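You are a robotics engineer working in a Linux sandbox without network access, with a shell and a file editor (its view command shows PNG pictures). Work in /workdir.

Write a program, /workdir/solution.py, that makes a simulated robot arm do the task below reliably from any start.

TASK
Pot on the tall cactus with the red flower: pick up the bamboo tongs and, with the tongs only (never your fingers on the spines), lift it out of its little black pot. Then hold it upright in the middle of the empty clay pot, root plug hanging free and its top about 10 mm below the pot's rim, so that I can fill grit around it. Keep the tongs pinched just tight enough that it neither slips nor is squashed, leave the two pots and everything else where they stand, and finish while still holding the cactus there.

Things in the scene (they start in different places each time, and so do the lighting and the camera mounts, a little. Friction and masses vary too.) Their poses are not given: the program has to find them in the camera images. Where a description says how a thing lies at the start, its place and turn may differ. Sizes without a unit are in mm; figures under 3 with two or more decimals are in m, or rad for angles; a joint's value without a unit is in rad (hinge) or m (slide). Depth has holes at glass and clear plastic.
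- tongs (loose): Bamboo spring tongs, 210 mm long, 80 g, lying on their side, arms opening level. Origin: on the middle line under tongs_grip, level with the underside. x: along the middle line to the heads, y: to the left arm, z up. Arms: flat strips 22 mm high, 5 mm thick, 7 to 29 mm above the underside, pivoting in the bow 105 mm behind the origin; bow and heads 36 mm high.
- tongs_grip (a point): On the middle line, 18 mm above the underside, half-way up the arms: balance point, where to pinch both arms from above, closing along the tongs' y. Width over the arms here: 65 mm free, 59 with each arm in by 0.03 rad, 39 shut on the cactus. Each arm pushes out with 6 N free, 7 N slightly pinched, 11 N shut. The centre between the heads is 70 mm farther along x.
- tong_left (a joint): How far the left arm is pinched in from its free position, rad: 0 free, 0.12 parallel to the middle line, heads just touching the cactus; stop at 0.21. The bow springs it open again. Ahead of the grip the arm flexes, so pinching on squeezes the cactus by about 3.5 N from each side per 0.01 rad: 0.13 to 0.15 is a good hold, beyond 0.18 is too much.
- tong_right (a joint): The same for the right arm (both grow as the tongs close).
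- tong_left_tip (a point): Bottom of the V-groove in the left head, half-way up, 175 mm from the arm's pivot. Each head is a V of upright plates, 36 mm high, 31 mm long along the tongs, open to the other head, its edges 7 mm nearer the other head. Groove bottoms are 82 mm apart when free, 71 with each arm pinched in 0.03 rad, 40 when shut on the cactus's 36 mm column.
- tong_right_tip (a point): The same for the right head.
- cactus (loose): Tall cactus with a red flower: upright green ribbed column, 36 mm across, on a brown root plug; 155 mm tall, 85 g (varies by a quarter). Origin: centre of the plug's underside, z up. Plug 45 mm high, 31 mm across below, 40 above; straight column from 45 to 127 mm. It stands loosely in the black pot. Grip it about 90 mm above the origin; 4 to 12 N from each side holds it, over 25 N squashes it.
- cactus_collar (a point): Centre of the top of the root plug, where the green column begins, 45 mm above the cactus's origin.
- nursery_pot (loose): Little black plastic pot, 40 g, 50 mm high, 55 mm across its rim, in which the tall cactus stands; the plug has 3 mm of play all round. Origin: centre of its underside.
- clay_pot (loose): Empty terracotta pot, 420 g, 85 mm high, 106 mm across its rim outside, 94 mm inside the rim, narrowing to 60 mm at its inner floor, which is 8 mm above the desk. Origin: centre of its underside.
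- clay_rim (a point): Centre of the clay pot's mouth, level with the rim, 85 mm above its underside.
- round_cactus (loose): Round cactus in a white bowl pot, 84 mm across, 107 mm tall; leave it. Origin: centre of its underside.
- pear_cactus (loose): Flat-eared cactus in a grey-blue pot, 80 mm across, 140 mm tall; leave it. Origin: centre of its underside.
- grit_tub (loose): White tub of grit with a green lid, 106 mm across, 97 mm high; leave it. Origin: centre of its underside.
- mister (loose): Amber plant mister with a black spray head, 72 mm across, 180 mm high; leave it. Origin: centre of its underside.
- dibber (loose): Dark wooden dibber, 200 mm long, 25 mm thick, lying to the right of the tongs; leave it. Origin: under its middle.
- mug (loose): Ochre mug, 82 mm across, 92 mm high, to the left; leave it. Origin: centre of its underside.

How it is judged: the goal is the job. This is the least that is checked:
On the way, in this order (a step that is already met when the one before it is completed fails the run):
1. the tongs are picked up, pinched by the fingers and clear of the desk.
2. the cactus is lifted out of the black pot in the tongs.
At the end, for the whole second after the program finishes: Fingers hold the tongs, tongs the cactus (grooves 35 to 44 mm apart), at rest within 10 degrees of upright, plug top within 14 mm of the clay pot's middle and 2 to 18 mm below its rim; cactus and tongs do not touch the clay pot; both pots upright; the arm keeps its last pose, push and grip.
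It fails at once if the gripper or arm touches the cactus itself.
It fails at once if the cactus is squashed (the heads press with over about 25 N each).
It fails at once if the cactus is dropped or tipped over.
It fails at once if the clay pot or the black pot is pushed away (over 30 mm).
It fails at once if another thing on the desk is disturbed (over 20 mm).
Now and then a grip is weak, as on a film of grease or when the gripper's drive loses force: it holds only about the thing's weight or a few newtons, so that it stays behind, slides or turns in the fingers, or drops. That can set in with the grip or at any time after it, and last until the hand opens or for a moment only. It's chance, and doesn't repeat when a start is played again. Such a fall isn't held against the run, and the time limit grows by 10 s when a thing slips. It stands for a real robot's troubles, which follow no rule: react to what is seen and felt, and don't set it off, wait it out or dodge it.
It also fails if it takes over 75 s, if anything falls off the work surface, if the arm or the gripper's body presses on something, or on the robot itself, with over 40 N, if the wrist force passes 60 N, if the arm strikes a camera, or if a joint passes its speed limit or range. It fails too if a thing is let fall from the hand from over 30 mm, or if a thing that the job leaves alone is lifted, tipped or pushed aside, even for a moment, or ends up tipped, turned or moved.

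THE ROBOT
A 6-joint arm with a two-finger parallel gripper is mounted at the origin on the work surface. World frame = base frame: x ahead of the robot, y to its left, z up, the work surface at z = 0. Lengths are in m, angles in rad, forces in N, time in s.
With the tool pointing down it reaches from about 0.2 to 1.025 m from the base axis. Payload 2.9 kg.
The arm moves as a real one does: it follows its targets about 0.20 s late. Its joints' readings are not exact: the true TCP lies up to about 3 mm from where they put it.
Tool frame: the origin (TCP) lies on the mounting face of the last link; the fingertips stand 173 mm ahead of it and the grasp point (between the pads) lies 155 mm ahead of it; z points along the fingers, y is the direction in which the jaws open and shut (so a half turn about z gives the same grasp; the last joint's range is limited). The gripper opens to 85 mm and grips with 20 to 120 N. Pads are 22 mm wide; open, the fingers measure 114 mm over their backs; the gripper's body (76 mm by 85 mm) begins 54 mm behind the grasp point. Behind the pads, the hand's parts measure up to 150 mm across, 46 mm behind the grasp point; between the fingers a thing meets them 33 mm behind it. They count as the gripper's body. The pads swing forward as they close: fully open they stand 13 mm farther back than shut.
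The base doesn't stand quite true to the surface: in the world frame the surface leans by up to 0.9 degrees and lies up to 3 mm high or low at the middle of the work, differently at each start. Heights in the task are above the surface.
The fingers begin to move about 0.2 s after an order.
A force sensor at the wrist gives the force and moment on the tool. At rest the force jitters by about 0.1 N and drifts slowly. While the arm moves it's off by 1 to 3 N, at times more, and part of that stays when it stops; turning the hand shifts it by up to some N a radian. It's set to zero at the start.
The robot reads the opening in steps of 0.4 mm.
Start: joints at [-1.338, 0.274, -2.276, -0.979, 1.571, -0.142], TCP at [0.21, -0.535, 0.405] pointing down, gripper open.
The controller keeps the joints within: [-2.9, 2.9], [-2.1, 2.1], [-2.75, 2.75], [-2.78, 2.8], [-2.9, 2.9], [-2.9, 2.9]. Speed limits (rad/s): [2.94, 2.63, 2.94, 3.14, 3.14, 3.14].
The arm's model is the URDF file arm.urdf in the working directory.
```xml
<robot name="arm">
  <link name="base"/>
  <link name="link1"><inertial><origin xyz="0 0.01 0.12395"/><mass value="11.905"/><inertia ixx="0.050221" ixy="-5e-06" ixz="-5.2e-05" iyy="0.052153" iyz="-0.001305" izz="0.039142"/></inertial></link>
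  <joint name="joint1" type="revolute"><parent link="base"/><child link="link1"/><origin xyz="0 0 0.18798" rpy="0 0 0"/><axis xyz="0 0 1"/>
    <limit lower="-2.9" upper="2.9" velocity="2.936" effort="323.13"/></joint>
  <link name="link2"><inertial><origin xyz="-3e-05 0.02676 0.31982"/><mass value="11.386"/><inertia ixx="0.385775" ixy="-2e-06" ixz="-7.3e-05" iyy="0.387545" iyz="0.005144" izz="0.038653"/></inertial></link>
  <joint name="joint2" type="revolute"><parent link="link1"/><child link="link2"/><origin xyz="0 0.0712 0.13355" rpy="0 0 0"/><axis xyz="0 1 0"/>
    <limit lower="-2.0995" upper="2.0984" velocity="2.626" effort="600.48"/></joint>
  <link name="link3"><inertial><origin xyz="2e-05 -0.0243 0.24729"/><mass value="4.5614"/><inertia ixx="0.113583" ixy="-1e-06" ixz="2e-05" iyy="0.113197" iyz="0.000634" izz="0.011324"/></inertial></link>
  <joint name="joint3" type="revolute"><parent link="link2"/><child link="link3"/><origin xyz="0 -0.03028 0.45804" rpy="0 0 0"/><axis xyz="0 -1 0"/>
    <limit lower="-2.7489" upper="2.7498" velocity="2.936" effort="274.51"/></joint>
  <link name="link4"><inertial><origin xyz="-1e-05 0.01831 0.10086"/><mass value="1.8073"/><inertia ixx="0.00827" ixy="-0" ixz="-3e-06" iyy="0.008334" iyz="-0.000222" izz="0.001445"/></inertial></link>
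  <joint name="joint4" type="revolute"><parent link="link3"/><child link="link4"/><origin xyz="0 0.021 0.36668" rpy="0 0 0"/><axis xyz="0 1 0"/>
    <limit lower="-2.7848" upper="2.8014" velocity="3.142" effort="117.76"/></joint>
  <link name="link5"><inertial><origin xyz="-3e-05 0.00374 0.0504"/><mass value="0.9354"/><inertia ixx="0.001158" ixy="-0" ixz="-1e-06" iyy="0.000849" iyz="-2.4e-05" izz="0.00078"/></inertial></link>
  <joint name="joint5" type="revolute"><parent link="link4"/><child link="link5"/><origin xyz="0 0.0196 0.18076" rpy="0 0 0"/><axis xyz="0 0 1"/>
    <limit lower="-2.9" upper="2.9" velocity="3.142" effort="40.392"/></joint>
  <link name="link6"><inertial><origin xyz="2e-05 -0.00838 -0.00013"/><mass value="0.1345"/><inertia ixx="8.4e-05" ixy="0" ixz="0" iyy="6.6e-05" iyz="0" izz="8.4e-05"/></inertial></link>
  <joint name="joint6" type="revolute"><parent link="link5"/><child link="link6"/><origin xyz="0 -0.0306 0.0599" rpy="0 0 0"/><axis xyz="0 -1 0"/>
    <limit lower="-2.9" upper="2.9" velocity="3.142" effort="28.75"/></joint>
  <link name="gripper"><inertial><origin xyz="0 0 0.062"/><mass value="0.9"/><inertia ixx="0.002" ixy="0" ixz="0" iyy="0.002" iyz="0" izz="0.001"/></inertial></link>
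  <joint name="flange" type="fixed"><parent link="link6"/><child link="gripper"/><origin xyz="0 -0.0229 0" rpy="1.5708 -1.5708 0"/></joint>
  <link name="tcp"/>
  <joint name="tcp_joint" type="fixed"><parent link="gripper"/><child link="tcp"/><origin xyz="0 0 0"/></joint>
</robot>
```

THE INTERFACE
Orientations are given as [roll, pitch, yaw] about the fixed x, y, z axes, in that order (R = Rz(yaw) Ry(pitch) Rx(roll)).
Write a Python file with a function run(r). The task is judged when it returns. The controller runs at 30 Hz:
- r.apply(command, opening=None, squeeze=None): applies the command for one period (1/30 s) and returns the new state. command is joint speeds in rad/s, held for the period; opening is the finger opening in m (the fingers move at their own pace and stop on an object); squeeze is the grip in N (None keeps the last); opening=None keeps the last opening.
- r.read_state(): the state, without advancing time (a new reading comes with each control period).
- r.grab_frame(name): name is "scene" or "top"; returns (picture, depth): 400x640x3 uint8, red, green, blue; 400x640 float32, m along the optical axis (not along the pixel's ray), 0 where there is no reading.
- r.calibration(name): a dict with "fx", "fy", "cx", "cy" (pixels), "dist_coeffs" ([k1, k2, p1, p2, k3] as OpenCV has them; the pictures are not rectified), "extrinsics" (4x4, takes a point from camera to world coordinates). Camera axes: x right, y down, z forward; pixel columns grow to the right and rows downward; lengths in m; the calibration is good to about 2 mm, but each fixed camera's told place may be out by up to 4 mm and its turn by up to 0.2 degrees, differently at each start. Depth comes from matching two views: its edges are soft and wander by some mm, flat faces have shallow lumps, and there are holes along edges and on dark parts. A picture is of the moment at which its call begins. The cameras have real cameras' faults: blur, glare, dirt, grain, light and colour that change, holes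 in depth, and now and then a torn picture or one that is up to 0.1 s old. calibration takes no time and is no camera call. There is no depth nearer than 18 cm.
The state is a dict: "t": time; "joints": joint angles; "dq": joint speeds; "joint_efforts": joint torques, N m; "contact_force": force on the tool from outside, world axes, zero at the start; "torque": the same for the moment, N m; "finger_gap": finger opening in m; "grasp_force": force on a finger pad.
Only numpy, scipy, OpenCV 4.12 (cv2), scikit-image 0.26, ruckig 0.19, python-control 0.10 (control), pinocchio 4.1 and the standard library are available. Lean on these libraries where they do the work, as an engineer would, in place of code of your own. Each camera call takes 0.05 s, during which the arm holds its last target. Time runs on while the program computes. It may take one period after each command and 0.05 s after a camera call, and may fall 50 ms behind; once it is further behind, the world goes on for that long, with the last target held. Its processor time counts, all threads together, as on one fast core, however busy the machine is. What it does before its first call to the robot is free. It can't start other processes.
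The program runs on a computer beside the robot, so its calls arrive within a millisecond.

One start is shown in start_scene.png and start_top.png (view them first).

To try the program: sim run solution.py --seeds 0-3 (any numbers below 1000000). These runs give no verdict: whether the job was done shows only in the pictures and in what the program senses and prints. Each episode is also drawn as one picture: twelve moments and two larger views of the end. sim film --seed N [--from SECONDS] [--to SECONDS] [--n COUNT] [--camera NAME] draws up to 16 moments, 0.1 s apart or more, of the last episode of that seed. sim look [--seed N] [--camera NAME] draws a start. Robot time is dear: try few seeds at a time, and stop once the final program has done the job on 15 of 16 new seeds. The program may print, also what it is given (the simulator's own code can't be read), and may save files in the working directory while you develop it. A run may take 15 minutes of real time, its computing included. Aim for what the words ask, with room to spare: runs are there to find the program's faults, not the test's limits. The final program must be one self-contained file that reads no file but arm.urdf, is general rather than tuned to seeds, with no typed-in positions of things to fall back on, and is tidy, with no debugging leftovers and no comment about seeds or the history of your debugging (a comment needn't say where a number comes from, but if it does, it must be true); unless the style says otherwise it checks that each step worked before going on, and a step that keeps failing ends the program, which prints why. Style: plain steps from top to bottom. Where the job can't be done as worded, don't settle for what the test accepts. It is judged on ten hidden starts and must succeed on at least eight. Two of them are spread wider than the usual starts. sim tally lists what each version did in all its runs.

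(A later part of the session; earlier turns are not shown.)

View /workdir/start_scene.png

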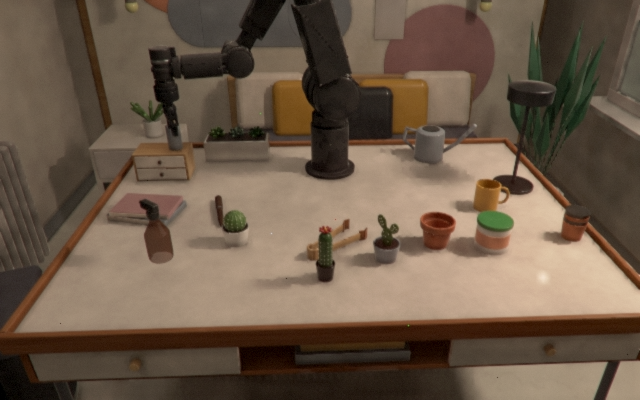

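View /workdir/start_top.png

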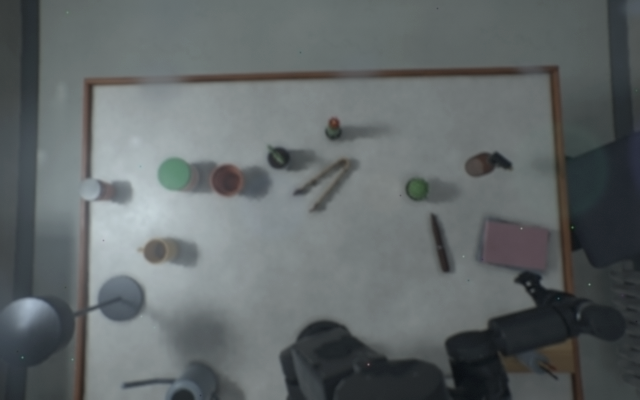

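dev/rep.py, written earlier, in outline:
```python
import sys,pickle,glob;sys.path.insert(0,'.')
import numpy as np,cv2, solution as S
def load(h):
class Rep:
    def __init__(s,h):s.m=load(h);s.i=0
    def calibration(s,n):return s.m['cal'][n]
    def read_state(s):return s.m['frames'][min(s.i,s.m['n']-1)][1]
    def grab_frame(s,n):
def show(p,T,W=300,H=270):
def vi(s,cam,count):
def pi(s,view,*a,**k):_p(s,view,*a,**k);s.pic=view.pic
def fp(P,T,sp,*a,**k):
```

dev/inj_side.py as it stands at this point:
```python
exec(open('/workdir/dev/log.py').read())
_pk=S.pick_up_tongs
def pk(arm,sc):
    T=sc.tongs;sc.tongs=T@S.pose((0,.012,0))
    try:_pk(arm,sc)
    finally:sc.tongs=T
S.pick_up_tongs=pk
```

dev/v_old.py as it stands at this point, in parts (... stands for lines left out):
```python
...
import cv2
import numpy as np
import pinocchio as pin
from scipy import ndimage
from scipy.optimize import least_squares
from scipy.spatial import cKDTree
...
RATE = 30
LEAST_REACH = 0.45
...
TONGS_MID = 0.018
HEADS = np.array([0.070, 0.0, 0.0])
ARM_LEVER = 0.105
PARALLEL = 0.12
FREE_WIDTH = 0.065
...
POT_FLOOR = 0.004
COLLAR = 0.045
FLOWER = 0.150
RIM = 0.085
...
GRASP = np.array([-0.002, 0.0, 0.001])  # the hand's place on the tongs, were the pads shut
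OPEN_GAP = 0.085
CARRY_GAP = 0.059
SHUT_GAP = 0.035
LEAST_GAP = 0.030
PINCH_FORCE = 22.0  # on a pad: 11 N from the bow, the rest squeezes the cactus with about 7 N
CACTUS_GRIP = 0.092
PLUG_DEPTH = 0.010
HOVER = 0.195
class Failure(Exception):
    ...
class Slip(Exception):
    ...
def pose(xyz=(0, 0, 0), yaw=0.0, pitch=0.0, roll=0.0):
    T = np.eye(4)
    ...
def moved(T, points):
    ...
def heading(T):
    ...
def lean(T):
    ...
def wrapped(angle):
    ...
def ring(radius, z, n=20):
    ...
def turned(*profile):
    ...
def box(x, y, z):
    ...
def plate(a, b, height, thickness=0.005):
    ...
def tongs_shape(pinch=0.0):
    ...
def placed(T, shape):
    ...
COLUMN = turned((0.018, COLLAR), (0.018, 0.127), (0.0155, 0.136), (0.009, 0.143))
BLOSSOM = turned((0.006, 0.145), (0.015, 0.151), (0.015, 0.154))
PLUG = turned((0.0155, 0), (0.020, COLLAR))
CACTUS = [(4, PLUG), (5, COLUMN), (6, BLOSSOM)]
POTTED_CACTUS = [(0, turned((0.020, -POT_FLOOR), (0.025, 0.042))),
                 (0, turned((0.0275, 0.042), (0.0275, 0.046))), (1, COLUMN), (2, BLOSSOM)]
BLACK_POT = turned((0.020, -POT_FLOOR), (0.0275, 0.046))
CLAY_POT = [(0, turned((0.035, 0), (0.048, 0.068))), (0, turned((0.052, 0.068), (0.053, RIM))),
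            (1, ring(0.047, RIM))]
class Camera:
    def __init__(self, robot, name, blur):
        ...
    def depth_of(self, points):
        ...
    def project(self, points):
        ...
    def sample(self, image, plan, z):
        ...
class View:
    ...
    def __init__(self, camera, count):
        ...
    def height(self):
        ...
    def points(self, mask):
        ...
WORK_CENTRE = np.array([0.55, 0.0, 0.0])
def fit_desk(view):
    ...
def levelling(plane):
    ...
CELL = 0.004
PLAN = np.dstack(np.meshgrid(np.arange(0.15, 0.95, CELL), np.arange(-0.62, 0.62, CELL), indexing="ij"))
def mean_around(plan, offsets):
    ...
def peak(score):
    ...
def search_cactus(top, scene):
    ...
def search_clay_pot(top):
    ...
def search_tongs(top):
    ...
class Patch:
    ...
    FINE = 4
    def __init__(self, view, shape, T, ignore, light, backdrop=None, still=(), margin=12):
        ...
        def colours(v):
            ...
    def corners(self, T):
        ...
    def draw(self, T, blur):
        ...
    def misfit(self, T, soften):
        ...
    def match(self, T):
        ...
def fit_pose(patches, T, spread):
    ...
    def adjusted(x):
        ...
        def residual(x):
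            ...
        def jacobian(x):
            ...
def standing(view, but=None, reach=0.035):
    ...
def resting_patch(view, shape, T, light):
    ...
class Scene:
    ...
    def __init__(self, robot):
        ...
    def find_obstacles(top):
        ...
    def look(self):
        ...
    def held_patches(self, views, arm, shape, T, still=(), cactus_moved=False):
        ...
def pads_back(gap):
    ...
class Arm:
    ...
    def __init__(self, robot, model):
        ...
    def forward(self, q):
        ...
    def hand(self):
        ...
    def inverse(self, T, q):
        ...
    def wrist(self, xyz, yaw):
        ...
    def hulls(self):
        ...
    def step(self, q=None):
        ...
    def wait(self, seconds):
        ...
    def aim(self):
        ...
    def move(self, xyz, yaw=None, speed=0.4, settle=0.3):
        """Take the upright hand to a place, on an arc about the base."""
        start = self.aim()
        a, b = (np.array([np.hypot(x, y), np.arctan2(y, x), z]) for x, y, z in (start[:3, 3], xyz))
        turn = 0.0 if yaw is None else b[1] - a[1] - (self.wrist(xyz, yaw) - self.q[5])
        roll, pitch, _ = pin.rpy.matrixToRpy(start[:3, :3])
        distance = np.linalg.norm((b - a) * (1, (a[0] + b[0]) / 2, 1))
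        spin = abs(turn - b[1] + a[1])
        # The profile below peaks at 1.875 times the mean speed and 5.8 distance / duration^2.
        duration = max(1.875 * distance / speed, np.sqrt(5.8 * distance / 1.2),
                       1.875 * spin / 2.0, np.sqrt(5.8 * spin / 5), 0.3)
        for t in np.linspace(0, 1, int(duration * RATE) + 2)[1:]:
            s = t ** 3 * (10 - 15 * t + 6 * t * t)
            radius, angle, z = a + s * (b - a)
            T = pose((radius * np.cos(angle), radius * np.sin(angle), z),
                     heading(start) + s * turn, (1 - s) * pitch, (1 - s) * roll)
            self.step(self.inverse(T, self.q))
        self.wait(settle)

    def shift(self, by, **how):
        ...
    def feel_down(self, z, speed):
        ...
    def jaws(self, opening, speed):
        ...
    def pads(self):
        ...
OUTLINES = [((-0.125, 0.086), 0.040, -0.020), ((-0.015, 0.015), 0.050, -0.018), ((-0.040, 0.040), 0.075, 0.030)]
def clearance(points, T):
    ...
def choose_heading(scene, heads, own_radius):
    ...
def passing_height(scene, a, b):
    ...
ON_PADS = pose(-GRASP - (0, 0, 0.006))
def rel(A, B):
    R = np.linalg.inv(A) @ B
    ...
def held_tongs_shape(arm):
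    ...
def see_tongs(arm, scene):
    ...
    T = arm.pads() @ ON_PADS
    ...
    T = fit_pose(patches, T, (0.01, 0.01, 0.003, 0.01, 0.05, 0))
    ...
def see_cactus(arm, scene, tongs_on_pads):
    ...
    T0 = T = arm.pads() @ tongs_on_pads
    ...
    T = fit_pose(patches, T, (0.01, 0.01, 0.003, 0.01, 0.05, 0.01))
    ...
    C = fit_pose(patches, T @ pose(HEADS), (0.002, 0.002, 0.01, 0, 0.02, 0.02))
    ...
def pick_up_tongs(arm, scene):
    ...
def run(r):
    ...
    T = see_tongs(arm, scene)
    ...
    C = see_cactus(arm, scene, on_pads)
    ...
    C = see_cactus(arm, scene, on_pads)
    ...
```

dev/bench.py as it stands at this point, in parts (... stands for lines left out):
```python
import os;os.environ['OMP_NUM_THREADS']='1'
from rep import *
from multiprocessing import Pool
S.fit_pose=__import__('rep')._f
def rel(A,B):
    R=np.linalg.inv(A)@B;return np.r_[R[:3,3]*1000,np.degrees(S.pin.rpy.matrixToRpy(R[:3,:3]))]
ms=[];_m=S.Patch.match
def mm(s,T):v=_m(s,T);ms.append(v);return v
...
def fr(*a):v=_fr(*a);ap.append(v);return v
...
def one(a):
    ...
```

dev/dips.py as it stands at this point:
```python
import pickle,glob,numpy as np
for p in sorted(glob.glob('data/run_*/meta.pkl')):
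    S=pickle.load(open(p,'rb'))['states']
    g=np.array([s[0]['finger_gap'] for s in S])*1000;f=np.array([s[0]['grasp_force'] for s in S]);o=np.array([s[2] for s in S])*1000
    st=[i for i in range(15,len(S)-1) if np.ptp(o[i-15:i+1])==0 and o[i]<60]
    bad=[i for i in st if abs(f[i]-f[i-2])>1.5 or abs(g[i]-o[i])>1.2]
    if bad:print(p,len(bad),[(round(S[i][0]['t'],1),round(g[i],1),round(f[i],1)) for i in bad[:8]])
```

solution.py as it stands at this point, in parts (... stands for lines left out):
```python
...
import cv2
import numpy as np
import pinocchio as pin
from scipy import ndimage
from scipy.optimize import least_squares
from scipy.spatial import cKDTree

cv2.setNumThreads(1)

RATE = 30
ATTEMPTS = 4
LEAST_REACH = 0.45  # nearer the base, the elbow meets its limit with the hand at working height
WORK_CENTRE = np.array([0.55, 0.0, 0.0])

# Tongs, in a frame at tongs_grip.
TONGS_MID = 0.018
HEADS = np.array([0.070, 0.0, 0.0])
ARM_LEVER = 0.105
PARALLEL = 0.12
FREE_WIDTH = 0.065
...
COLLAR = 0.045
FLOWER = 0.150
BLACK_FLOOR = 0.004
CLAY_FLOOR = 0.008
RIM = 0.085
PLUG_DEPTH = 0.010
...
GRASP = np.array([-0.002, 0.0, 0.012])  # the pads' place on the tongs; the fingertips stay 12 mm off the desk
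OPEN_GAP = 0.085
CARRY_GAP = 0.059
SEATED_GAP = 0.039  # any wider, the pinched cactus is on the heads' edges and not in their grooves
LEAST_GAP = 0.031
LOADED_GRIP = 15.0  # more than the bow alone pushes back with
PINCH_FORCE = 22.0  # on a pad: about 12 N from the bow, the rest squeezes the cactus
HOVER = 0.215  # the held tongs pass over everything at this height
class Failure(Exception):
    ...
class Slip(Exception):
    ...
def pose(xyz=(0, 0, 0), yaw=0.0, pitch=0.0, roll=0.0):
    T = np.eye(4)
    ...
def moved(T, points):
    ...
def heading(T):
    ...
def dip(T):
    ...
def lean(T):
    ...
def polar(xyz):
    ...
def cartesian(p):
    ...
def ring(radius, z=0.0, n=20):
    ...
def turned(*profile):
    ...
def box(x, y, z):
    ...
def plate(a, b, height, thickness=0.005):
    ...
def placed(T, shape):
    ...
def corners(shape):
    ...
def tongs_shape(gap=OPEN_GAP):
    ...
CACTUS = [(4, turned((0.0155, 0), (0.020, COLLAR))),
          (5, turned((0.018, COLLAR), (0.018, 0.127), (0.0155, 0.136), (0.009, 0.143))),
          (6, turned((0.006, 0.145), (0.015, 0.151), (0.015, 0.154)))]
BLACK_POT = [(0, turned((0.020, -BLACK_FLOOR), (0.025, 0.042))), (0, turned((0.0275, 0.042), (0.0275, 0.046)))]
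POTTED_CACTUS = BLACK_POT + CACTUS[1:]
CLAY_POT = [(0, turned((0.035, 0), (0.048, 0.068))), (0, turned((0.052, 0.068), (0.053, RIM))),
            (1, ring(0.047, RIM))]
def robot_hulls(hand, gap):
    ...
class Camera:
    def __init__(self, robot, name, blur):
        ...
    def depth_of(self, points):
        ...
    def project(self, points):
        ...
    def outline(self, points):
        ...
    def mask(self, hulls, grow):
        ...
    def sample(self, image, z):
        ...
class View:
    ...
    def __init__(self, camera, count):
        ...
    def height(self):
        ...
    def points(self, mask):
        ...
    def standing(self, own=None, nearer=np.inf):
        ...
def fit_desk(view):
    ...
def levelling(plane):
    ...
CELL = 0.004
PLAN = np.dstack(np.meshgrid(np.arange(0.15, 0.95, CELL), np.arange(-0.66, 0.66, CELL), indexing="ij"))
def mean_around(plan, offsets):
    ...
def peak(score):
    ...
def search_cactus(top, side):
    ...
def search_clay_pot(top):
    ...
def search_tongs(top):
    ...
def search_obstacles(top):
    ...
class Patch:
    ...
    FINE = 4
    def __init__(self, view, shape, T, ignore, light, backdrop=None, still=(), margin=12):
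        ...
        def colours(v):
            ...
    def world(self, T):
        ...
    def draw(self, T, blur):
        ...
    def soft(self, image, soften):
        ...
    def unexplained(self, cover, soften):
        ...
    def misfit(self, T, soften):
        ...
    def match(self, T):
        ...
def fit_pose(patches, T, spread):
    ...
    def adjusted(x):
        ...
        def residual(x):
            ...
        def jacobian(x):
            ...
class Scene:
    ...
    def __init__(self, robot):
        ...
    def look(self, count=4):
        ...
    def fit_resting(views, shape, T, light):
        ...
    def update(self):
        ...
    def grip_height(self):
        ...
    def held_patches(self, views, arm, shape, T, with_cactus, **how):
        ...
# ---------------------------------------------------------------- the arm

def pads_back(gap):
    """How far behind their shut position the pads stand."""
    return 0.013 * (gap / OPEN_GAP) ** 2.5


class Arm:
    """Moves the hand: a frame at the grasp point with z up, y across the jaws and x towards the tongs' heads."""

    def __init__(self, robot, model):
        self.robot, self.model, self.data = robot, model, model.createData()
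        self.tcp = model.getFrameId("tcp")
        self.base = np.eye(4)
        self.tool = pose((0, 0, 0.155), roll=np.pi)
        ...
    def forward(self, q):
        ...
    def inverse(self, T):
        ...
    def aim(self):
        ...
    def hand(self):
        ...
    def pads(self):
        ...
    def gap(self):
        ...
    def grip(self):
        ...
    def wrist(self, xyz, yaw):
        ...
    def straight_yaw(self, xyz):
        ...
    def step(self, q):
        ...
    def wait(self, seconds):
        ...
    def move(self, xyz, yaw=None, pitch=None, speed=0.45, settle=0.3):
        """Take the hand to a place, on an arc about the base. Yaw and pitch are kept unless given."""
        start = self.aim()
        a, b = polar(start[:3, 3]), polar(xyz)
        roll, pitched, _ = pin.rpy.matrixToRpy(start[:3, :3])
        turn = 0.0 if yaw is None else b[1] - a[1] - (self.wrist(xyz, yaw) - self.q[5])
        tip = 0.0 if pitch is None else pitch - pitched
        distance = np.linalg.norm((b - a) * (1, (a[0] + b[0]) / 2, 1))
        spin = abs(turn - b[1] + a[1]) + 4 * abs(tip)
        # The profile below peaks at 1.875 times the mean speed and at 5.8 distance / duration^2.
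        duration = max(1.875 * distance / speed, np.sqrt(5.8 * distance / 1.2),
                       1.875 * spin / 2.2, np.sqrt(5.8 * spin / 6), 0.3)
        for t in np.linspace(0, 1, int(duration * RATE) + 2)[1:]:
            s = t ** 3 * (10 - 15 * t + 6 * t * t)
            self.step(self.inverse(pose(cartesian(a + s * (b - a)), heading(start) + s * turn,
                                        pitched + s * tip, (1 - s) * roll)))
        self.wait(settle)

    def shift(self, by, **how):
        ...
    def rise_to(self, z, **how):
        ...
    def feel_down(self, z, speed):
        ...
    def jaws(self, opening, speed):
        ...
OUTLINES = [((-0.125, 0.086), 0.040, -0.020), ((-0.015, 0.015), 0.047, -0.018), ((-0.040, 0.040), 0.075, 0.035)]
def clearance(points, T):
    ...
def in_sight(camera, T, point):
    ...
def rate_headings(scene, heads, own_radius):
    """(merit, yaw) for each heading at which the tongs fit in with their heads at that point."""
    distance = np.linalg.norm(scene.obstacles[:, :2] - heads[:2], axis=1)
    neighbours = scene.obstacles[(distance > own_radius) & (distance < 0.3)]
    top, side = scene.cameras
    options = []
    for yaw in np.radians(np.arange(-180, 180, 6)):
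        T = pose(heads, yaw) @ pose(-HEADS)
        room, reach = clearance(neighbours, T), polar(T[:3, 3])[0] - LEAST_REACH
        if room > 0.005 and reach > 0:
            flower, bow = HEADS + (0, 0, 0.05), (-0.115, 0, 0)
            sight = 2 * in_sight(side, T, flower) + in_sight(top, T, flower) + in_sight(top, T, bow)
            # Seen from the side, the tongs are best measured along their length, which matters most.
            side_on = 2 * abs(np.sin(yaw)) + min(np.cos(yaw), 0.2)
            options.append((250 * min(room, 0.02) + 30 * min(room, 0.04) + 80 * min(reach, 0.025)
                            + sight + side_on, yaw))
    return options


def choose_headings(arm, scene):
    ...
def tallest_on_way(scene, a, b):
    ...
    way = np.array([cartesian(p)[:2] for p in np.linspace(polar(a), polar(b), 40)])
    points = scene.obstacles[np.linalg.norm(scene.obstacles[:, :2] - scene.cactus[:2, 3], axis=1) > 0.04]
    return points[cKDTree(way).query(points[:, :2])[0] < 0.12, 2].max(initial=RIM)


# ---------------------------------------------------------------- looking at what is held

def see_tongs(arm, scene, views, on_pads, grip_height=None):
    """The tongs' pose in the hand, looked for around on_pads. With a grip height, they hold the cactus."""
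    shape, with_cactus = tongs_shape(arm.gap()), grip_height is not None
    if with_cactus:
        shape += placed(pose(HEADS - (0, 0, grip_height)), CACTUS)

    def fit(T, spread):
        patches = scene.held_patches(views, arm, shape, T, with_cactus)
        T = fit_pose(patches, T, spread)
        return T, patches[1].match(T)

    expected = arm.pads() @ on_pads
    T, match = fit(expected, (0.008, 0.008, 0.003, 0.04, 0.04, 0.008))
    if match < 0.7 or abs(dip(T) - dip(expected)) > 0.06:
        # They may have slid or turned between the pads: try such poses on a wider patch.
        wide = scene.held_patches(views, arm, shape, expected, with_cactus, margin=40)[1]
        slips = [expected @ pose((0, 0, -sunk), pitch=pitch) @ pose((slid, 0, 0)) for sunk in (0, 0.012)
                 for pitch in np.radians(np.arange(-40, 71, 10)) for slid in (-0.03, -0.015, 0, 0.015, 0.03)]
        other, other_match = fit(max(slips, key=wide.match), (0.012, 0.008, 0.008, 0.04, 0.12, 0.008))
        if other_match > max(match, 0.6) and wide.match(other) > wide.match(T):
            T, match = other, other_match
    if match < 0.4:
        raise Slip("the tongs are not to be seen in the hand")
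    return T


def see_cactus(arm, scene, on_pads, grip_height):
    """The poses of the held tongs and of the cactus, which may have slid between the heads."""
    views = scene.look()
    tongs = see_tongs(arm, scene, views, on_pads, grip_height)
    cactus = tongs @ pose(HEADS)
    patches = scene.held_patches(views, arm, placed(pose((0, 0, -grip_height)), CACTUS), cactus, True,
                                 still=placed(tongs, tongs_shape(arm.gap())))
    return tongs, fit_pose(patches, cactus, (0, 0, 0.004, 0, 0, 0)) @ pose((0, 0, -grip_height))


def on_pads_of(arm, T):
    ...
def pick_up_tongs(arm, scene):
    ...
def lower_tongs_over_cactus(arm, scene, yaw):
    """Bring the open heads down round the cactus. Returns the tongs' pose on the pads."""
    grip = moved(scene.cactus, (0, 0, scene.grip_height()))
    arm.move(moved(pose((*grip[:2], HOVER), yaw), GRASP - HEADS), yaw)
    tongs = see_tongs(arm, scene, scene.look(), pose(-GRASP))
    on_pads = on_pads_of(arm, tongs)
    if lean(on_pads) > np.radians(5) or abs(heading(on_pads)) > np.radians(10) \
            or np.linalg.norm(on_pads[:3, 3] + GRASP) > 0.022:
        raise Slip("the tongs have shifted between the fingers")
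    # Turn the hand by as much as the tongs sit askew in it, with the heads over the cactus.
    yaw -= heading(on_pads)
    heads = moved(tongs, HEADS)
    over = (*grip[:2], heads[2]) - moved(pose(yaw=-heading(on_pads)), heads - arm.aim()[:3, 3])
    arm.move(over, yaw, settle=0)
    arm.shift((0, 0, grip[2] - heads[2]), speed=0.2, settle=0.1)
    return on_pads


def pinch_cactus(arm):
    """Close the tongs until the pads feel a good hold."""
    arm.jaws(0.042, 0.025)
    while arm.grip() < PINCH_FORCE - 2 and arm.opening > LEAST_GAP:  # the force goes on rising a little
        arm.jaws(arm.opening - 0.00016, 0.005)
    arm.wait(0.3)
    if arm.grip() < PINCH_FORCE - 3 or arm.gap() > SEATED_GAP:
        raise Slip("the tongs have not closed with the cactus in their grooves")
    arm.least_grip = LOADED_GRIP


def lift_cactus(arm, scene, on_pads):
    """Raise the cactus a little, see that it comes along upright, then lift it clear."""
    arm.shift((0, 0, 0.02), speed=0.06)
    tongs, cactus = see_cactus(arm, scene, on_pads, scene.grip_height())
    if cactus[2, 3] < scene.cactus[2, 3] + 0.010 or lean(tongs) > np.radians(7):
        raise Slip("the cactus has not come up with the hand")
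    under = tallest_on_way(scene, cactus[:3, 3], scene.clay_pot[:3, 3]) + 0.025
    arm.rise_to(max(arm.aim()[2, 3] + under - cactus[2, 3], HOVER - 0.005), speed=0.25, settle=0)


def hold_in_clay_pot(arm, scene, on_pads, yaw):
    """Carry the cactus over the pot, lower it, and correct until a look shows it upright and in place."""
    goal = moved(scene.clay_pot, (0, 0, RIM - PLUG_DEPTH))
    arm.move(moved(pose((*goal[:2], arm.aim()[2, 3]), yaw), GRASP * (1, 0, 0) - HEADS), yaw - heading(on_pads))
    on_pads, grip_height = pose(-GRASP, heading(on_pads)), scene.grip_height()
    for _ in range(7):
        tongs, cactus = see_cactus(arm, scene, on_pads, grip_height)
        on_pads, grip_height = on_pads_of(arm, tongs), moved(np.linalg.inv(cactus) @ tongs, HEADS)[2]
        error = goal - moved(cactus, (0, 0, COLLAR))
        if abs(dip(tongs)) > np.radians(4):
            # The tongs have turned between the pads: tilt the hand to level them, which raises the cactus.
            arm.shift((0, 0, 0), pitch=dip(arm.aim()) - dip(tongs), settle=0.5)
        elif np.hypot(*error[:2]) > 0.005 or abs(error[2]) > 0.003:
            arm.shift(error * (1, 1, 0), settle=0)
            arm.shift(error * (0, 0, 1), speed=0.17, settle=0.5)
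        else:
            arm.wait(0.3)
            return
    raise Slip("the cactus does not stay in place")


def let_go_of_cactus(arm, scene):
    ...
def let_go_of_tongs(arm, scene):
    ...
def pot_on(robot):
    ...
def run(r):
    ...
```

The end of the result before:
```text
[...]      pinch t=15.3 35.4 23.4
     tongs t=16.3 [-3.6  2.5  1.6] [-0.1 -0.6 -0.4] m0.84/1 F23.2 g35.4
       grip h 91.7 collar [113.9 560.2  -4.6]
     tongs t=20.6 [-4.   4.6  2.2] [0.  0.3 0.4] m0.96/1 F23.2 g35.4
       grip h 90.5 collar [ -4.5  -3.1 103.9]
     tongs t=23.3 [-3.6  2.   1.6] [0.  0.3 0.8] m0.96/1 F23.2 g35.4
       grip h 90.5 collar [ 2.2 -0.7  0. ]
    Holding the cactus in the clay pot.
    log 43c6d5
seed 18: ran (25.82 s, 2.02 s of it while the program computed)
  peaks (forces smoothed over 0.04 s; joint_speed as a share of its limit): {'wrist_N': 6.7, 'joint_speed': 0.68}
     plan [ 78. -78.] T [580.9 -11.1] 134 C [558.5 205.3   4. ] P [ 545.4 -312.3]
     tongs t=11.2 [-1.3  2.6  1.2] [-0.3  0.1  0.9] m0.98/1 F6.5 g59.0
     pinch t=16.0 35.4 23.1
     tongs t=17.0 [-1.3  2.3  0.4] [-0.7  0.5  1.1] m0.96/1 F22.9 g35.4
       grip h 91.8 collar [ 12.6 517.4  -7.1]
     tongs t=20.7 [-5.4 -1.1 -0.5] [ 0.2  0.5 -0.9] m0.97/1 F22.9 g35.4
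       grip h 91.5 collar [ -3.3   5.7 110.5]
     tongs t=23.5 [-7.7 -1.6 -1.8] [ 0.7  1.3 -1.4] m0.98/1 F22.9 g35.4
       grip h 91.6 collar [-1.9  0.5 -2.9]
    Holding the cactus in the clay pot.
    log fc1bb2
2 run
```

```bash
cd /workdir; cat > dev/inj_common.py <<'E'
exec(open('/workdir/dev/log.py').read())
once=set()
def first(k):
    if k in once:return False
    once.add(k);return True
override={'from':1e9,'n':0,'o':.075}
_ap=L.apply
def ap(s,c,opening=None,squeeze=None):
    if s.states and s.states[-1][0]['t']>override['from'] and override['n']>0:override['n']-=1;opening=override['o']
    return _ap(s,c,opening,squeeze)
L.apply=ap
def before(name,fn):
    f=getattr(S,name)
    def g(arm,*a,**k):
        if first(name):fn(arm,*a)
        return f(arm,*a,**k)
    setattr(S,name,g)
def tilt(arm,*a):arm.tool=arm.tool@S.pose(pitch=np.radians(25))
def untilt(arm,*a):arm.tool=arm.tool@S.pose(pitch=-np.radians(25));arm.shift((0,0,.02),pitch=0.)
E
H="exec(open('/workdir/dev/inj_common.py').read())"
printf "$H\nbefore('lower_tongs_over_cactus',lambda arm,*a:override.update({'from':arm.state['t']+.1,'n':15}))\n" > dev/injA.py
printf "$H\nbefore('pick_up_tongs',tilt);before('lower_tongs_over_cactus',untilt)\n" > dev/injB.py
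printf "$H\nbefore('pick_up_tongs',tilt);before('hold_in_clay_pot',untilt)\n" > dev/injC.py
cat > dev/injD.py <<E
$H
_h=S.hold_in_clay_pot
def h(*a):
    _h(*a)
    if first('D'):raise S.Slip('staged')
S.hold_in_clay_pot=h
E
printf "$H\nbefore('pinch_cactus',lambda arm,*a:override.update({'from':arm.state['t'],'n':15}))\n" > dev/injE.py
i=0; for k in A B C D E; do echo == $k; sim run dev/inj$k.py --seeds $((22+i)) | grep -v "printed:"; i=$((i+1)); done
```

```text
== A
seed 22: ran (38.2 s, 2.5 s of it while the program computed)
  peaks (forces smoothed over 0.04 s; joint_speed as a share of its limit): {'wrist_N': 6.78, 'joint_speed': 0.66}
     plan [-90. -84.] T [454.4 -20.2] 110 C [693.9 -24.    4. ] P [581.   64.8]
    Starting again: the force on the pads has fallen away.
     plan [-102.  -84.] T [461.4 -21. ] 112 C [693.6 -24.    4. ] P [581.   64.8]
     tongs t=25.0 [ 2.  -2.8 -1.9] [-0.2 -0.6 -0. ] m0.86/1 F6.6 g59.0
     pinch t=29.8 35.4 23.6
     tongs t=30.7 [ 1.8 -4.5 -2.2] [ 0.2  0.6 -0.9] m0.97/1 F23.2 g35.4
       grip h 92.2 collar [110.5 -87.5  -9.1]
     tongs t=33.4 [-0.2 -4.7 -1. ] [ 0.4  0.4 -0.9] m0.97/1 F23.2 g35.4
       grip h 93.1 collar [-3.3 -1.1 80.8]
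     tongs t=35.9 [-0.4 -5.1 -4.6] [ 0.9  0.6 -0.6] m0.98/1 F23.2 g35.4
       grip h 91.0 collar [-0.4  1.9 -0.4]
    Holding the cactus in the clay pot.
    log 695209
seed 22 drawn, picture: /workdir/pics/film_34_22.png
1 run
== B
seed 23: ran (50.6 s, 3.8 s of it while the program computed)
  peaks (forces smoothed over 0.04 s; joint_speed as a share of its limit): {'wrist_N': 13.58, 'joint_speed': 0.56}
     plan [78. 78.] T [576.1  75.1] 108 C [569.5 354.    4. ] P [ 368.7 -310.1]
     tongs t=13.7 [-1.1 -1.6 -2.5] [-0.5 24.7  0.7] m0.81/124 F6.6 g59.0
    Starting again: the tongs have shifted between the fingers.
     touch 8 z 29.0 t=19.7
     plan [78. 78.] T [572.7  75.3] 108 C [569.4 354.1   4. ] P [ 368.7 -310.1]
     tongs t=34.4 [-0.6  1.  -1.8] [-0.5  0.3  1.1] m0.98/1 F6.6 g59.0
     pinch t=39.1 35.4 23.8
     tongs t=40.0 [-2.2  1.8  0.3] [-1.2  0.   1.2] m0.98/1 F23.6 g35.4
       grip h 91.5 collar [200.9 663.9  -5.1]
     tongs t=45.2 [-1.9  2.1  0.8] [-0.   0.6  2.4] m0.97/1 F23.6 g35.4
       grip h 91.4 collar [ -3.4  -1.7 120.3]
     tongs t=48.1 [-1.   0.9 -0.1] [-0.3  0.3  1.8] m0.97/1 F23.6 g35.4
       grip h 91.3 collar [ 2.2 -0.1  0.1]
    Holding the cactus in the clay pot.
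    log 38f33e
seed 23 drawn, picture: /workdir/pics/film_35_23.png
1 run
== C
seed 24: ran (32.52 s, 4.35 s of it while the program computed)
  peaks (forces smoothed over 0.04 s; joint_speed as a share of its limit): {'wrist_N': 2.43, 'joint_speed': 0.47}
     plan [72. 78.] T [ 502.7 -167.1] 146 C [ 531.3 -293.3    4. ] P [612.7 211.8]
     tongs t=11.2 [-2.4  3.9 -0.7] [ 0.2 -1.9 -1.2] m0.97/1 F6.4 g59.0
     pinch t=15.9 35.1 23.3
     tongs t=16.9 [-2.2  5.6  3.4] [-0.  -0.7 -0.5] m0.96/1 F23.0 g35.1
       grip h 91.6 collar [ -84.6 -503.1   -7. ]
     tongs t=22.8 [-4.6  2.1  5.8] [ 0.2 24.5  0.5] m0.32/124 F23.0 g35.1
       grip h 90.4 collar [ -8.9 -29.3 100.4]
     tongs t=27.2 [-6.9  3.1  4. ] [-0.7 24.9 -0.8] m0.98/1 F23.0 g35.1
       grip h 89.0 collar [ -3.7  -3.1 123.5]
     tongs t=30.2 [-7.   2.8  3.2] [-1.  25.2 -0.5] m0.98/1 F23.0 g35.1
       grip h 88.9 collar [ 0.8 -0.  -0.7]
    Holding the cactus in the clay pot.
    log ee3501
seed 24 drawn, picture: /workdir/pics/film_36_24.png
1 run
== D
seed 25: ran (57.7 s, 3.67 s of it while the program computed)
  peaks (forces smoothed over 0.04 s; joint_speed as a share of its limit): {'wrist_N': 7.19, 'joint_speed': 0.53}
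     plan [78. 78.] T [500.8 -73.1] 133 C [638.9 -87.    4. ] P [ 411.  -257.2]
     tongs t=10.8 [-6.   2.4 -1.2] [ 0.4 -1.4  0.3] m0.97/1 F6.5 g59.0
     pinch t=15.5 35.1 22.9
     tongs t=16.5 [-5.5  4.6  2.7] [ 0.2 -0.1  0.6] m0.95/1 F22.9 g35.1
       grip h 91.7 collar [226.7 168.9  -5.3]
     tongs t=19.3 [-3.   3.9  3.5] [-0.4 -1.  -0.4] m0.97/1 F22.7 g35.1
       grip h 91.3 collar [-1.4 -1.4 83.1]
     tongs t=22.0 [-1.6  1.3  2.7] [-0.7 -0.8  0.2] m0.97/1 F22.7 g35.1
       grip h 90.9 collar [ 1.2 -0.3  0.5]
    Starting again: staged.
     plan [78. 78.] T [496.  -75.1] 134 C [ 415.  -252.7   10.4] P [ 411.  -257.2]
     tongs t=45.0 [-5.1  3.3  2.9] [-0.3 -1.4 -0.6] m0.98/1 F6.6 g59.0
     pinch t=49.7 35.1 23.2
     tongs t=50.7 [-3.8  0.2  4. ] [-0.6 -0.6 -0. ] m0.98/1 F22.8 g35.1
       grip h 102.8 collar [1.5 0.3 0.5]
     tongs t=52.7 [-4.6  2.9  4.3] [-0.4 -0.4 -0.3] m0.97/1 F22.8 g35.1
       grip h 102.5 collar [-2.6 -2.3 92.5]
     tongs t=55.4 [-2.7  0.8  3.1] [-0.5 -0.5 -0.1] m0.98/1 F22.8 g35.1
       grip h 102.5 collar [ 2.3 -0.3  1.3]
    Holding the cactus in the clay pot.
    log 2f19c5
seed 25 drawn, picture: /workdir/pics/film_37_25.png
1 run
== E
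seed 26: ran (43.82 s, 2.65 s of it while the program computed)
  peaks (forces smoothed over 0.04 s; joint_speed as a share of its limit): {'wrist_N': 7.12, 'joint_speed': 0.6}
     plan [72. 78.] T [463.9 164.7] 117 C [543.5 383.9   4. ] P [617.2 182. ]
     tongs t=11.2 [-1.3  2.3 -0.3] [0.1 0.2 0.7] m0.98/1 F6.5 g59.0
    Starting again: the force on the pads has fallen away.
     plan [78. 78.] T [523.  324.6] 72 C [543.7 383.1   4. ] P [617.2 182. ]
     tongs t=30.4 [-7.6  4.   0.8] [-0.5  0.1  2.3] m0.98/1 F6.4 g59.0
     pinch t=35.2 34.7 23.0
     tongs t=36.2 [-8.2  4.7 -1. ] [-0.9  0.2  0.6] m0.97/1 F22.8 g34.7
       grip h 92.4 collar [-70.9 199.7  -6.9]
     tongs t=39.0 [-9.7  5.1 -0.5] [-0.4  0.7  1.3] m0.98/1 F22.8 g34.7
       grip h 92.3 collar [-5.4 -7.5 97.8]
     tongs t=41.6 [-9.1  4.6 -2.6] [-0.9  0.4  0.4] m0.97/1 F22.8 g34.7
       grip h 92.6 collar [ 2.8 -1.2 -0.7]
    Holding the cactus in the clay pot.
    log e60b91
seed 26 drawn, picture: /workdir/pics/film_38_26.png
1 run
```

View /workdir/pics/film_36_24.png

View /workdir/pics/film_38_26.png

```bash
cd /workdir; sim tally
```

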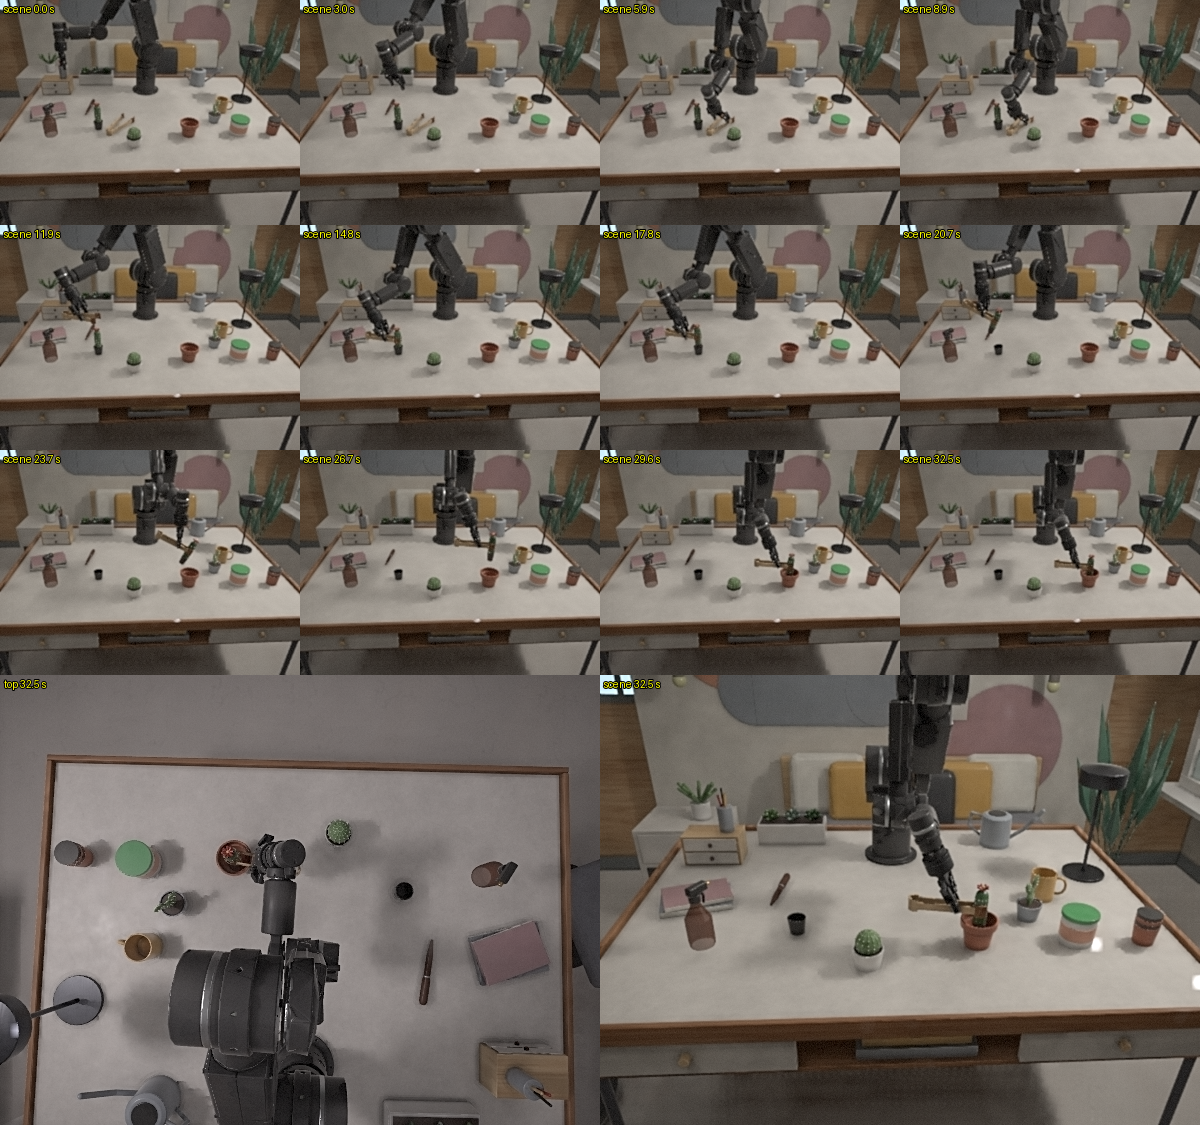

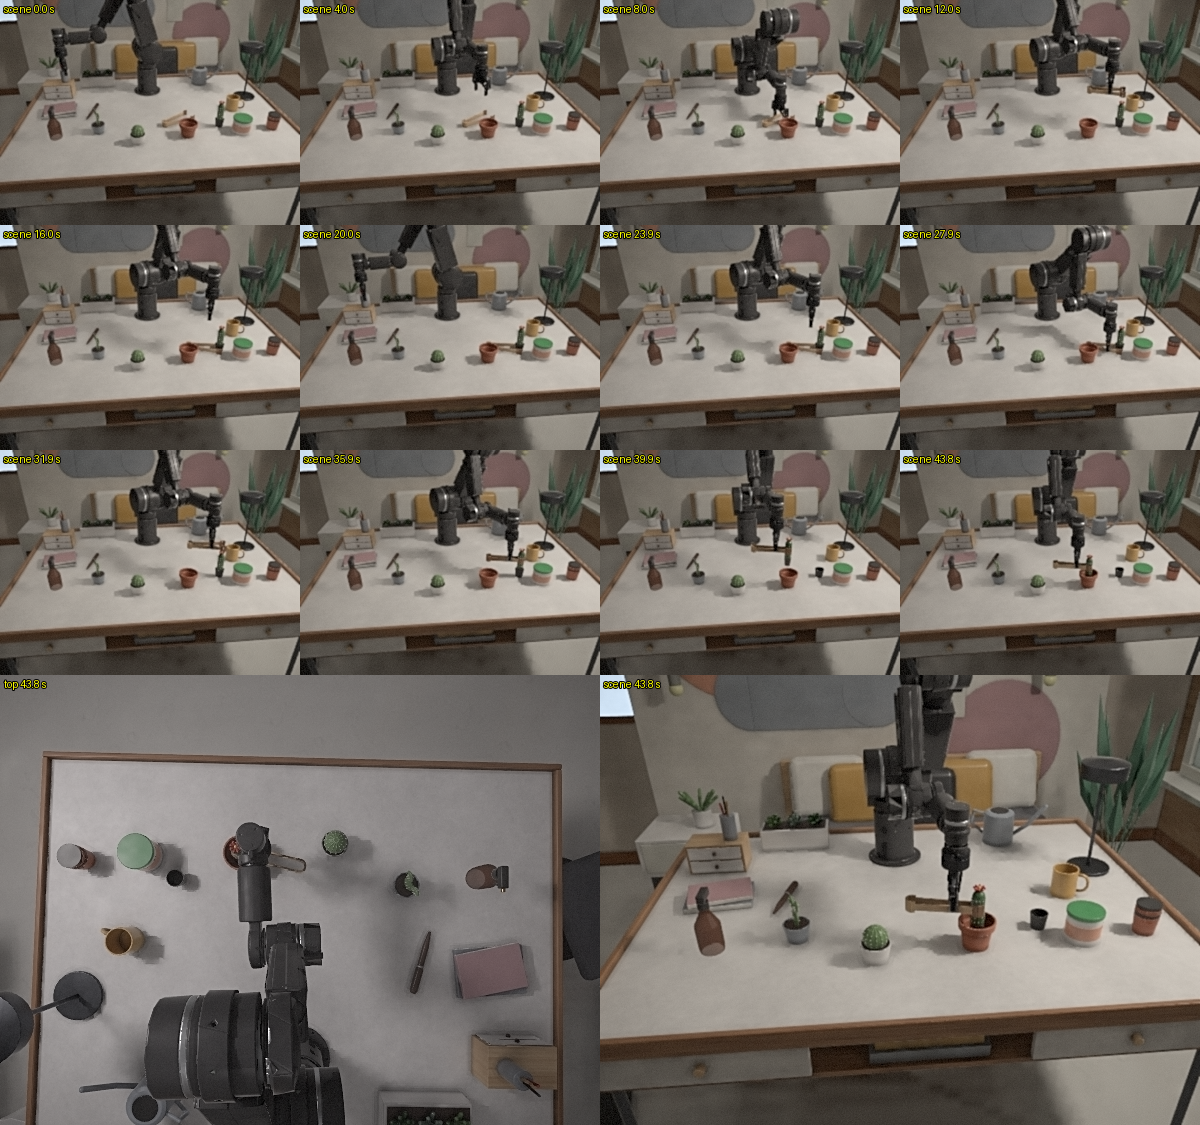

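```text
version 1, dev/cap.py: 4 runs, on seeds 0-3; peak wrist force 0 N, highest fall 0 mm, largest shift of a thing to be left alone 0 mm
version 2, dev/log.py: 4 runs, on seeds 0-1; peak wrist force 16 N, highest fall 1 mm, largest shift of a thing to be left alone 2 mm
version 3, dev/log.py: 6 runs, on seeds 2-7; peak wrist force 7 N, highest fall 1 mm, largest shift of a thing to be left alone 3 mm
version 4, dev/log.py: 8 runs, on seeds 8-15; peak wrist force 7 N, highest fall 2 mm, largest shift of a thing to be left alone 5 mm
version 5, dev/log.py: 10 runs, on seeds 8,13,16-21; peak wrist force 61 N, highest fall 2 mm, largest shift of a thing to be left alone 3 mm
version 6, dev/inj_side.py: 1 runs, on seeds 20; peak wrist force 13 N, highest fall 2 mm, largest shift of a thing to be left alone 1 mm
version 7, dev/injA.py: 1 runs, on seeds 22; peak wrist force 7 N, highest fall 134 mm, largest shift of a thing to be left alone 1 mm
version 8, dev/injB.py: 1 runs, on seeds 23; peak wrist force 14 N, highest fall 1 mm, largest shift of a thing to be left alone 0 mm
version 9, dev/injC.py: 1 runs, on seeds 24; peak wrist force 2 N, highest fall 2 mm, largest shift of a thing to be left alone 1 mm
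version 10, dev/injD.py: 1 runs, on seeds 25; peak wrist force 7 N, highest fall 1 mm, largest shift of a thing to be left alone 1 mm
version 11, dev/injE.py: 1 runs, on seeds 26; peak wrist force 7 N, highest fall 50 mm, largest shift of a thing to be left alone 3 mm
The program as it stands hasn't run.
```

```bash
cd /workdir; cat > dev/p3.py <<'E'
from rep import *
np.set_printoptions(precision=1,linewidth=220)
M=S.pin.buildModelFromUrdf('arm.urdf')
class R:
    def read_state(s):return {'joints':np.zeros(6)}
arm=S.Arm(R(),M)
for h in sys.argv[1:]:
    m=pickle.load(open(f'data/run_{h}/meta.pkl','rb'));St=m['states']
    q=St[0][0]['joints']+np.cumsum([s[1] for s in St],0)/30
    t=np.array([s[0]['t'] for s in St]);o=np.array([s[2] for s in St])
    idx=[i for i in range(len(t)-1) if t[i+1]-t[i]>.3]+[np.argmax(o<.0405),len(t)-1]
    print(h,*[(arm.forward(St[i][0]['joints'])-arm.forward(q[i]))[:3,3]*1000 for i in sorted(idx)])
E
python3 dev/p3.py 529a3b fdd5cd 43c6d5 4fcc36 35d07b c92620 fc1bb2 7c57e4
```

```text
529a3b [-0.6 -0.5 -1.3] [-0.1  0.2 -2.1] [-0.2  0.3  0. ] [-0.9  1.   1.4] [ 0.9 -0.5  2. ] [ 0.4 -0.4  0.6] [-0.2 -0.3  0.2]
fdd5cd [1.5 0.  0.4] [ 0.2  0.2 -0.3] [-0.2  0.1  0.1] [0.3 1.1 1.2] [ 0.6 -0.3  1.1] [ 0.3 -0.3  0.4]
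43c6d5 [ 2.1 -0.4  0.3] [-0.1  0.9 -0.5] [ 0.3 -0.2  0.3] [0.8 0.  0.5] [ 0.7 -0.4  1.3] [ 0.5 -0.1  0.4]
4fcc36 [0.6 0.4 0.8] [ 0.2 -0.4 -0.1] [0.1 0.3 0.1] [ 1.2 -0.6  0.4] [0.8 0.3 1.2] [0.3 0.3 0.3]
35d07b [-0.7 -1.4  2.7] [-0.4 -0.1 -2.5] [0.1 0.3 0.3] [ 1.3 -0.   0.3] [0.9 0.5 1.6] [0.2 0.6 0.4]
c92620 [ 0.6 -1.4 -0.5] [-0.3 -0.2 -1.7] [-0.1 -0.   0.1] [0.7 0.9 0.7] [ 0.5 -0.3  1. ] [ 0.3 -0.2  0.4]
fc1bb2 [ 2.  -0.3  0.4] [-0.3 -0.  -2. ] [0.5 0.1 0.4] [0.5 0.8 1.9] [ 0.2 -1.6  1.4] [ 0.3 -0.2  0.3]
7c57e4 [ 0.9 -0.2  0.6] [-0.4  0.2 -1.4] [ 0.5 -0.6  0.5] [-1.4  0.2  1. ] [1.  0.2 1.8] [0.4 0.4 0.2]
```

```bash
cd /workdir; python3 - <<'E'
s=open('solution.py').read()
def rep(a,b):
    global s
    assert a in s,a
    s=s.replace(a,b)
rep("LEAST_REACH = 0.45  # nearer the base, the elbow meets its limit with the hand at working height\n","")
rep('''class Arm:
''','''def least_reach(z):
    """How near the base the upright hand can come at that height before the elbow meets its limit."""
    return np.hypot(0.2407 + np.sqrt(max(0.197 ** 2 - (z - 0.113) ** 2, 0)), 0.0815)


class Arm:
''')
rep('''            self.step(self.inverse(pose(cartesian(a + s * (b - a)), heading(start) + s * turn,
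                                        pitched + s * tip, (1 - s) * roll)))
''','''            radius, angle, z = a + s * (b - a)
            xyz = cartesian((max(radius, least_reach(z)), angle, z))
            self.step(self.inverse(pose(xyz, heading(start) + s * turn, pitched + s * tip, (1 - s) * roll)))
''')
rep("polar(T[:3, 3])[0] - LEAST_REACH","polar(T[:3, 3])[0] - least_reach(heads[2]) - 0.005")
rep('''def see_tongs(arm, scene, views''','''def look_at_rest(arm, scene):
    arm.wait(0.5)
    views = scene.look()
    arm.step(arm.q)
    return views


def see_tongs(arm, scene, views''')
rep("    views = scene.look()\n    tongs =","    views = look_at_rest(arm, scene)\n    tongs =")
rep("see_tongs(arm, scene, scene.look(), pose(-GRASP))","see_tongs(arm, scene, look_at_rest(arm, scene), pose(-GRASP))")
rep("GRASP - HEADS), yaw)\n","GRASP - HEADS), yaw, settle=0)\n")
rep("yaw - heading(on_pads))\n","yaw - heading(on_pads),\n             settle=0)\n")
rep("heads - arm.aim()[:3, 3])","heads - arm.hand()[:3, 3])")
rep("arm.shift((0, 0, 0.02), speed=0.06)","arm.shift((0, 0, 0.02), speed=0.06, settle=0)")
rep("dip(tongs), settle=0.5)","dip(tongs))")
rep('''            arm.shift(error * (1, 1, 0), settle=0)
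            arm.shift(error * (0, 0, 1), speed=0.17, settle=0.5)
''','''            arm.move(arm.hand()[:3, 3] + error * (1, 1, 0), settle=0)
            arm.shift(error * (0, 0, 1), speed=0.17)
''')
rep("            arm.wait(0.3)\n            return","            return")
rep("    arm.shift((0, 0, grip[2] - heads[2]), speed=0.2, settle=0.1)","    arm.shift((0, 0, grip[2] - heads[2]), speed=0.2, settle=0.2)")
open('solution.py','w').write(s)
E
cat > dev/margins.py <<'E'
import os;os.environ['OMP_NUM_THREADS']='1'
from rep import *
from multiprocessing import Pool
S.fit_pose=__import__('rep')._f
sc_=[];_pk=S.peak
def pk(s):
    v=_pk(s);d=np.linalg.norm(S.PLAN-v[1],axis=-1);sc_.append((v[0],v[1],s));return v
S.peak=pk
def one(h):
    sc_.clear();r=Rep(h);arm=S.Arm(r,S.pin.buildModelFromUrdf('arm.urdf'));sc=S.Scene(r);arm.base=sc.base
    def two(L,rad):
        b=max(L,key=lambda x:x[0]);d=np.linalg.norm(S.PLAN-b[1],axis=-1)>rad
        return '%.2f/%.2f'%(b[0],max(x[2][d].max() for x in L))
    out=[two(sc_[:1],.05),two(sc_[1:2],.08),two(sc_[2:],.03)]
    O=S.OUTLINES;S.OUTLINES=[((-.013,.013),.057,-.018),((-.02,.02),.075,.035),((-.04,.04),.043,.054)]
    ob=sc.obstacles[sc.obstacles[:,2]>.04]
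    c=S.clearance(ob,sc.tongs@S.pose((-.002,0,-.001)));S.OUTLINES=O
    y=S.choose_headings(arm,sc);rooms=[]
    for p,yy,rad in((S.moved(sc.cactus,(0,0,.092)),y[0],.04),(S.moved(sc.clay_pot,(0,0,.122)),y[1],.065)):
        n=sc.obstacles[np.linalg.norm(sc.obstacles[:,:2]-p[:2],axis=1)>rad];rooms.append(S.clearance(n,S.pose(p,yy)@S.pose(-S.HEADS))*1000)
    return h,*out,round(c*1000),np.round(rooms),np.degrees(y)
if __name__=='__main__':
    with Pool(4) as p:
        for x in p.map(one,[p[9:] for p in sorted(glob.glob('data/run_*'))]):print(*x)
E
python3 dev/margins.py
```

```text
2e1cc7 0.29/0.02 0.92/0.42 0.61/0.42 55 [34. 55.] [78. 78.]
2f19c5 0.30/0.00 0.91/0.39 0.55/0.44 63 [30. 59.] [78. 78.]
35d07b 0.29/0.04 0.88/0.40 0.71/0.49 114 [41. 64.] [78. 78.]
38f33e 0.29/0.07 0.99/0.45 0.76/0.53 15 [46. 59.] [78. 78.]
43c6d5 0.24/0.01 0.96/0.45 0.65/0.49 16 [40. 71.] [78. 78.]
467be4 0.29/0.00 0.85/0.47 0.65/0.46 78 [22. 66.] [66. 78.]
4fcc36 0.30/0.00 0.88/0.44 0.57/0.47 77 [39. 65.] [-78.  78.]
529a3b 0.29/0.00 0.70/0.43 0.62/0.42 26 [28. 59.] [72. 78.]
54077f 0.29/0.01 0.90/0.48 0.70/0.47 54 [34. 27.] [-78. -84.]
55f0a3 0.28/0.01 0.87/0.41 0.54/0.42 60 [40. 53.] [-84. -78.]
695209 0.30/0.01 0.90/0.45 0.50/0.47 30 [16. 66.] [-90. -84.]
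75d487 0.27/0.00 0.76/0.44 0.73/0.53 14 [17. 57.] [78. 78.]
7c57e4 0.27/0.02 0.87/0.48 0.49/0.46 57 [35. 59.] [-78. -78.]
a6e580 0.34/0.00 0.82/0.43 0.61/0.44 57 [29. 50.] [-78. -78.]
b4d02f 0.30/0.02 0.70/0.45 0.53/0.41 22 [21. 26.] [-78. -84.]
b6dc4e 0.34/0.01 0.98/0.45 0.65/0.45 16 [43. 66.] [78. 78.]
c92620 0.30/0.02 1.00/0.50 0.68/0.45 49 [41. 63.] [ 78. -78.]
d1c2d4 0.12/0.02 0.38/0.34 0.54/0.44 54 [25. 40.] [96. 72.]
ddfa03 0.21/0.00 0.80/0.41 0.59/0.42 46 [136.  30.] [78. 78.]
e60b91 0.31/0.02 0.76/0.47 0.55/0.47 32 [43. 65.] [72. 78.]
e71225 0.30/0.02 0.74/0.42 0.69/0.48 26 [38. 54.] [72. 78.]
ee3501 0.33/0.02 0.93/0.45 0.68/0.47 52 [42. 66.] [72. 78.]
fc1bb2 0.23/0.00 0.97/0.34 0.55/0.44 124 [37. 65.] [ 78. -78.]
fdd5cd 0.34/0.02 0.95/0.47 0.57/0.43 23 [28. 56.] [-72.  78.]
fe97d6 0.33/0.01 1.00/0.47 0.58/0.45 75 [25. 66.] [78. 78.]
```

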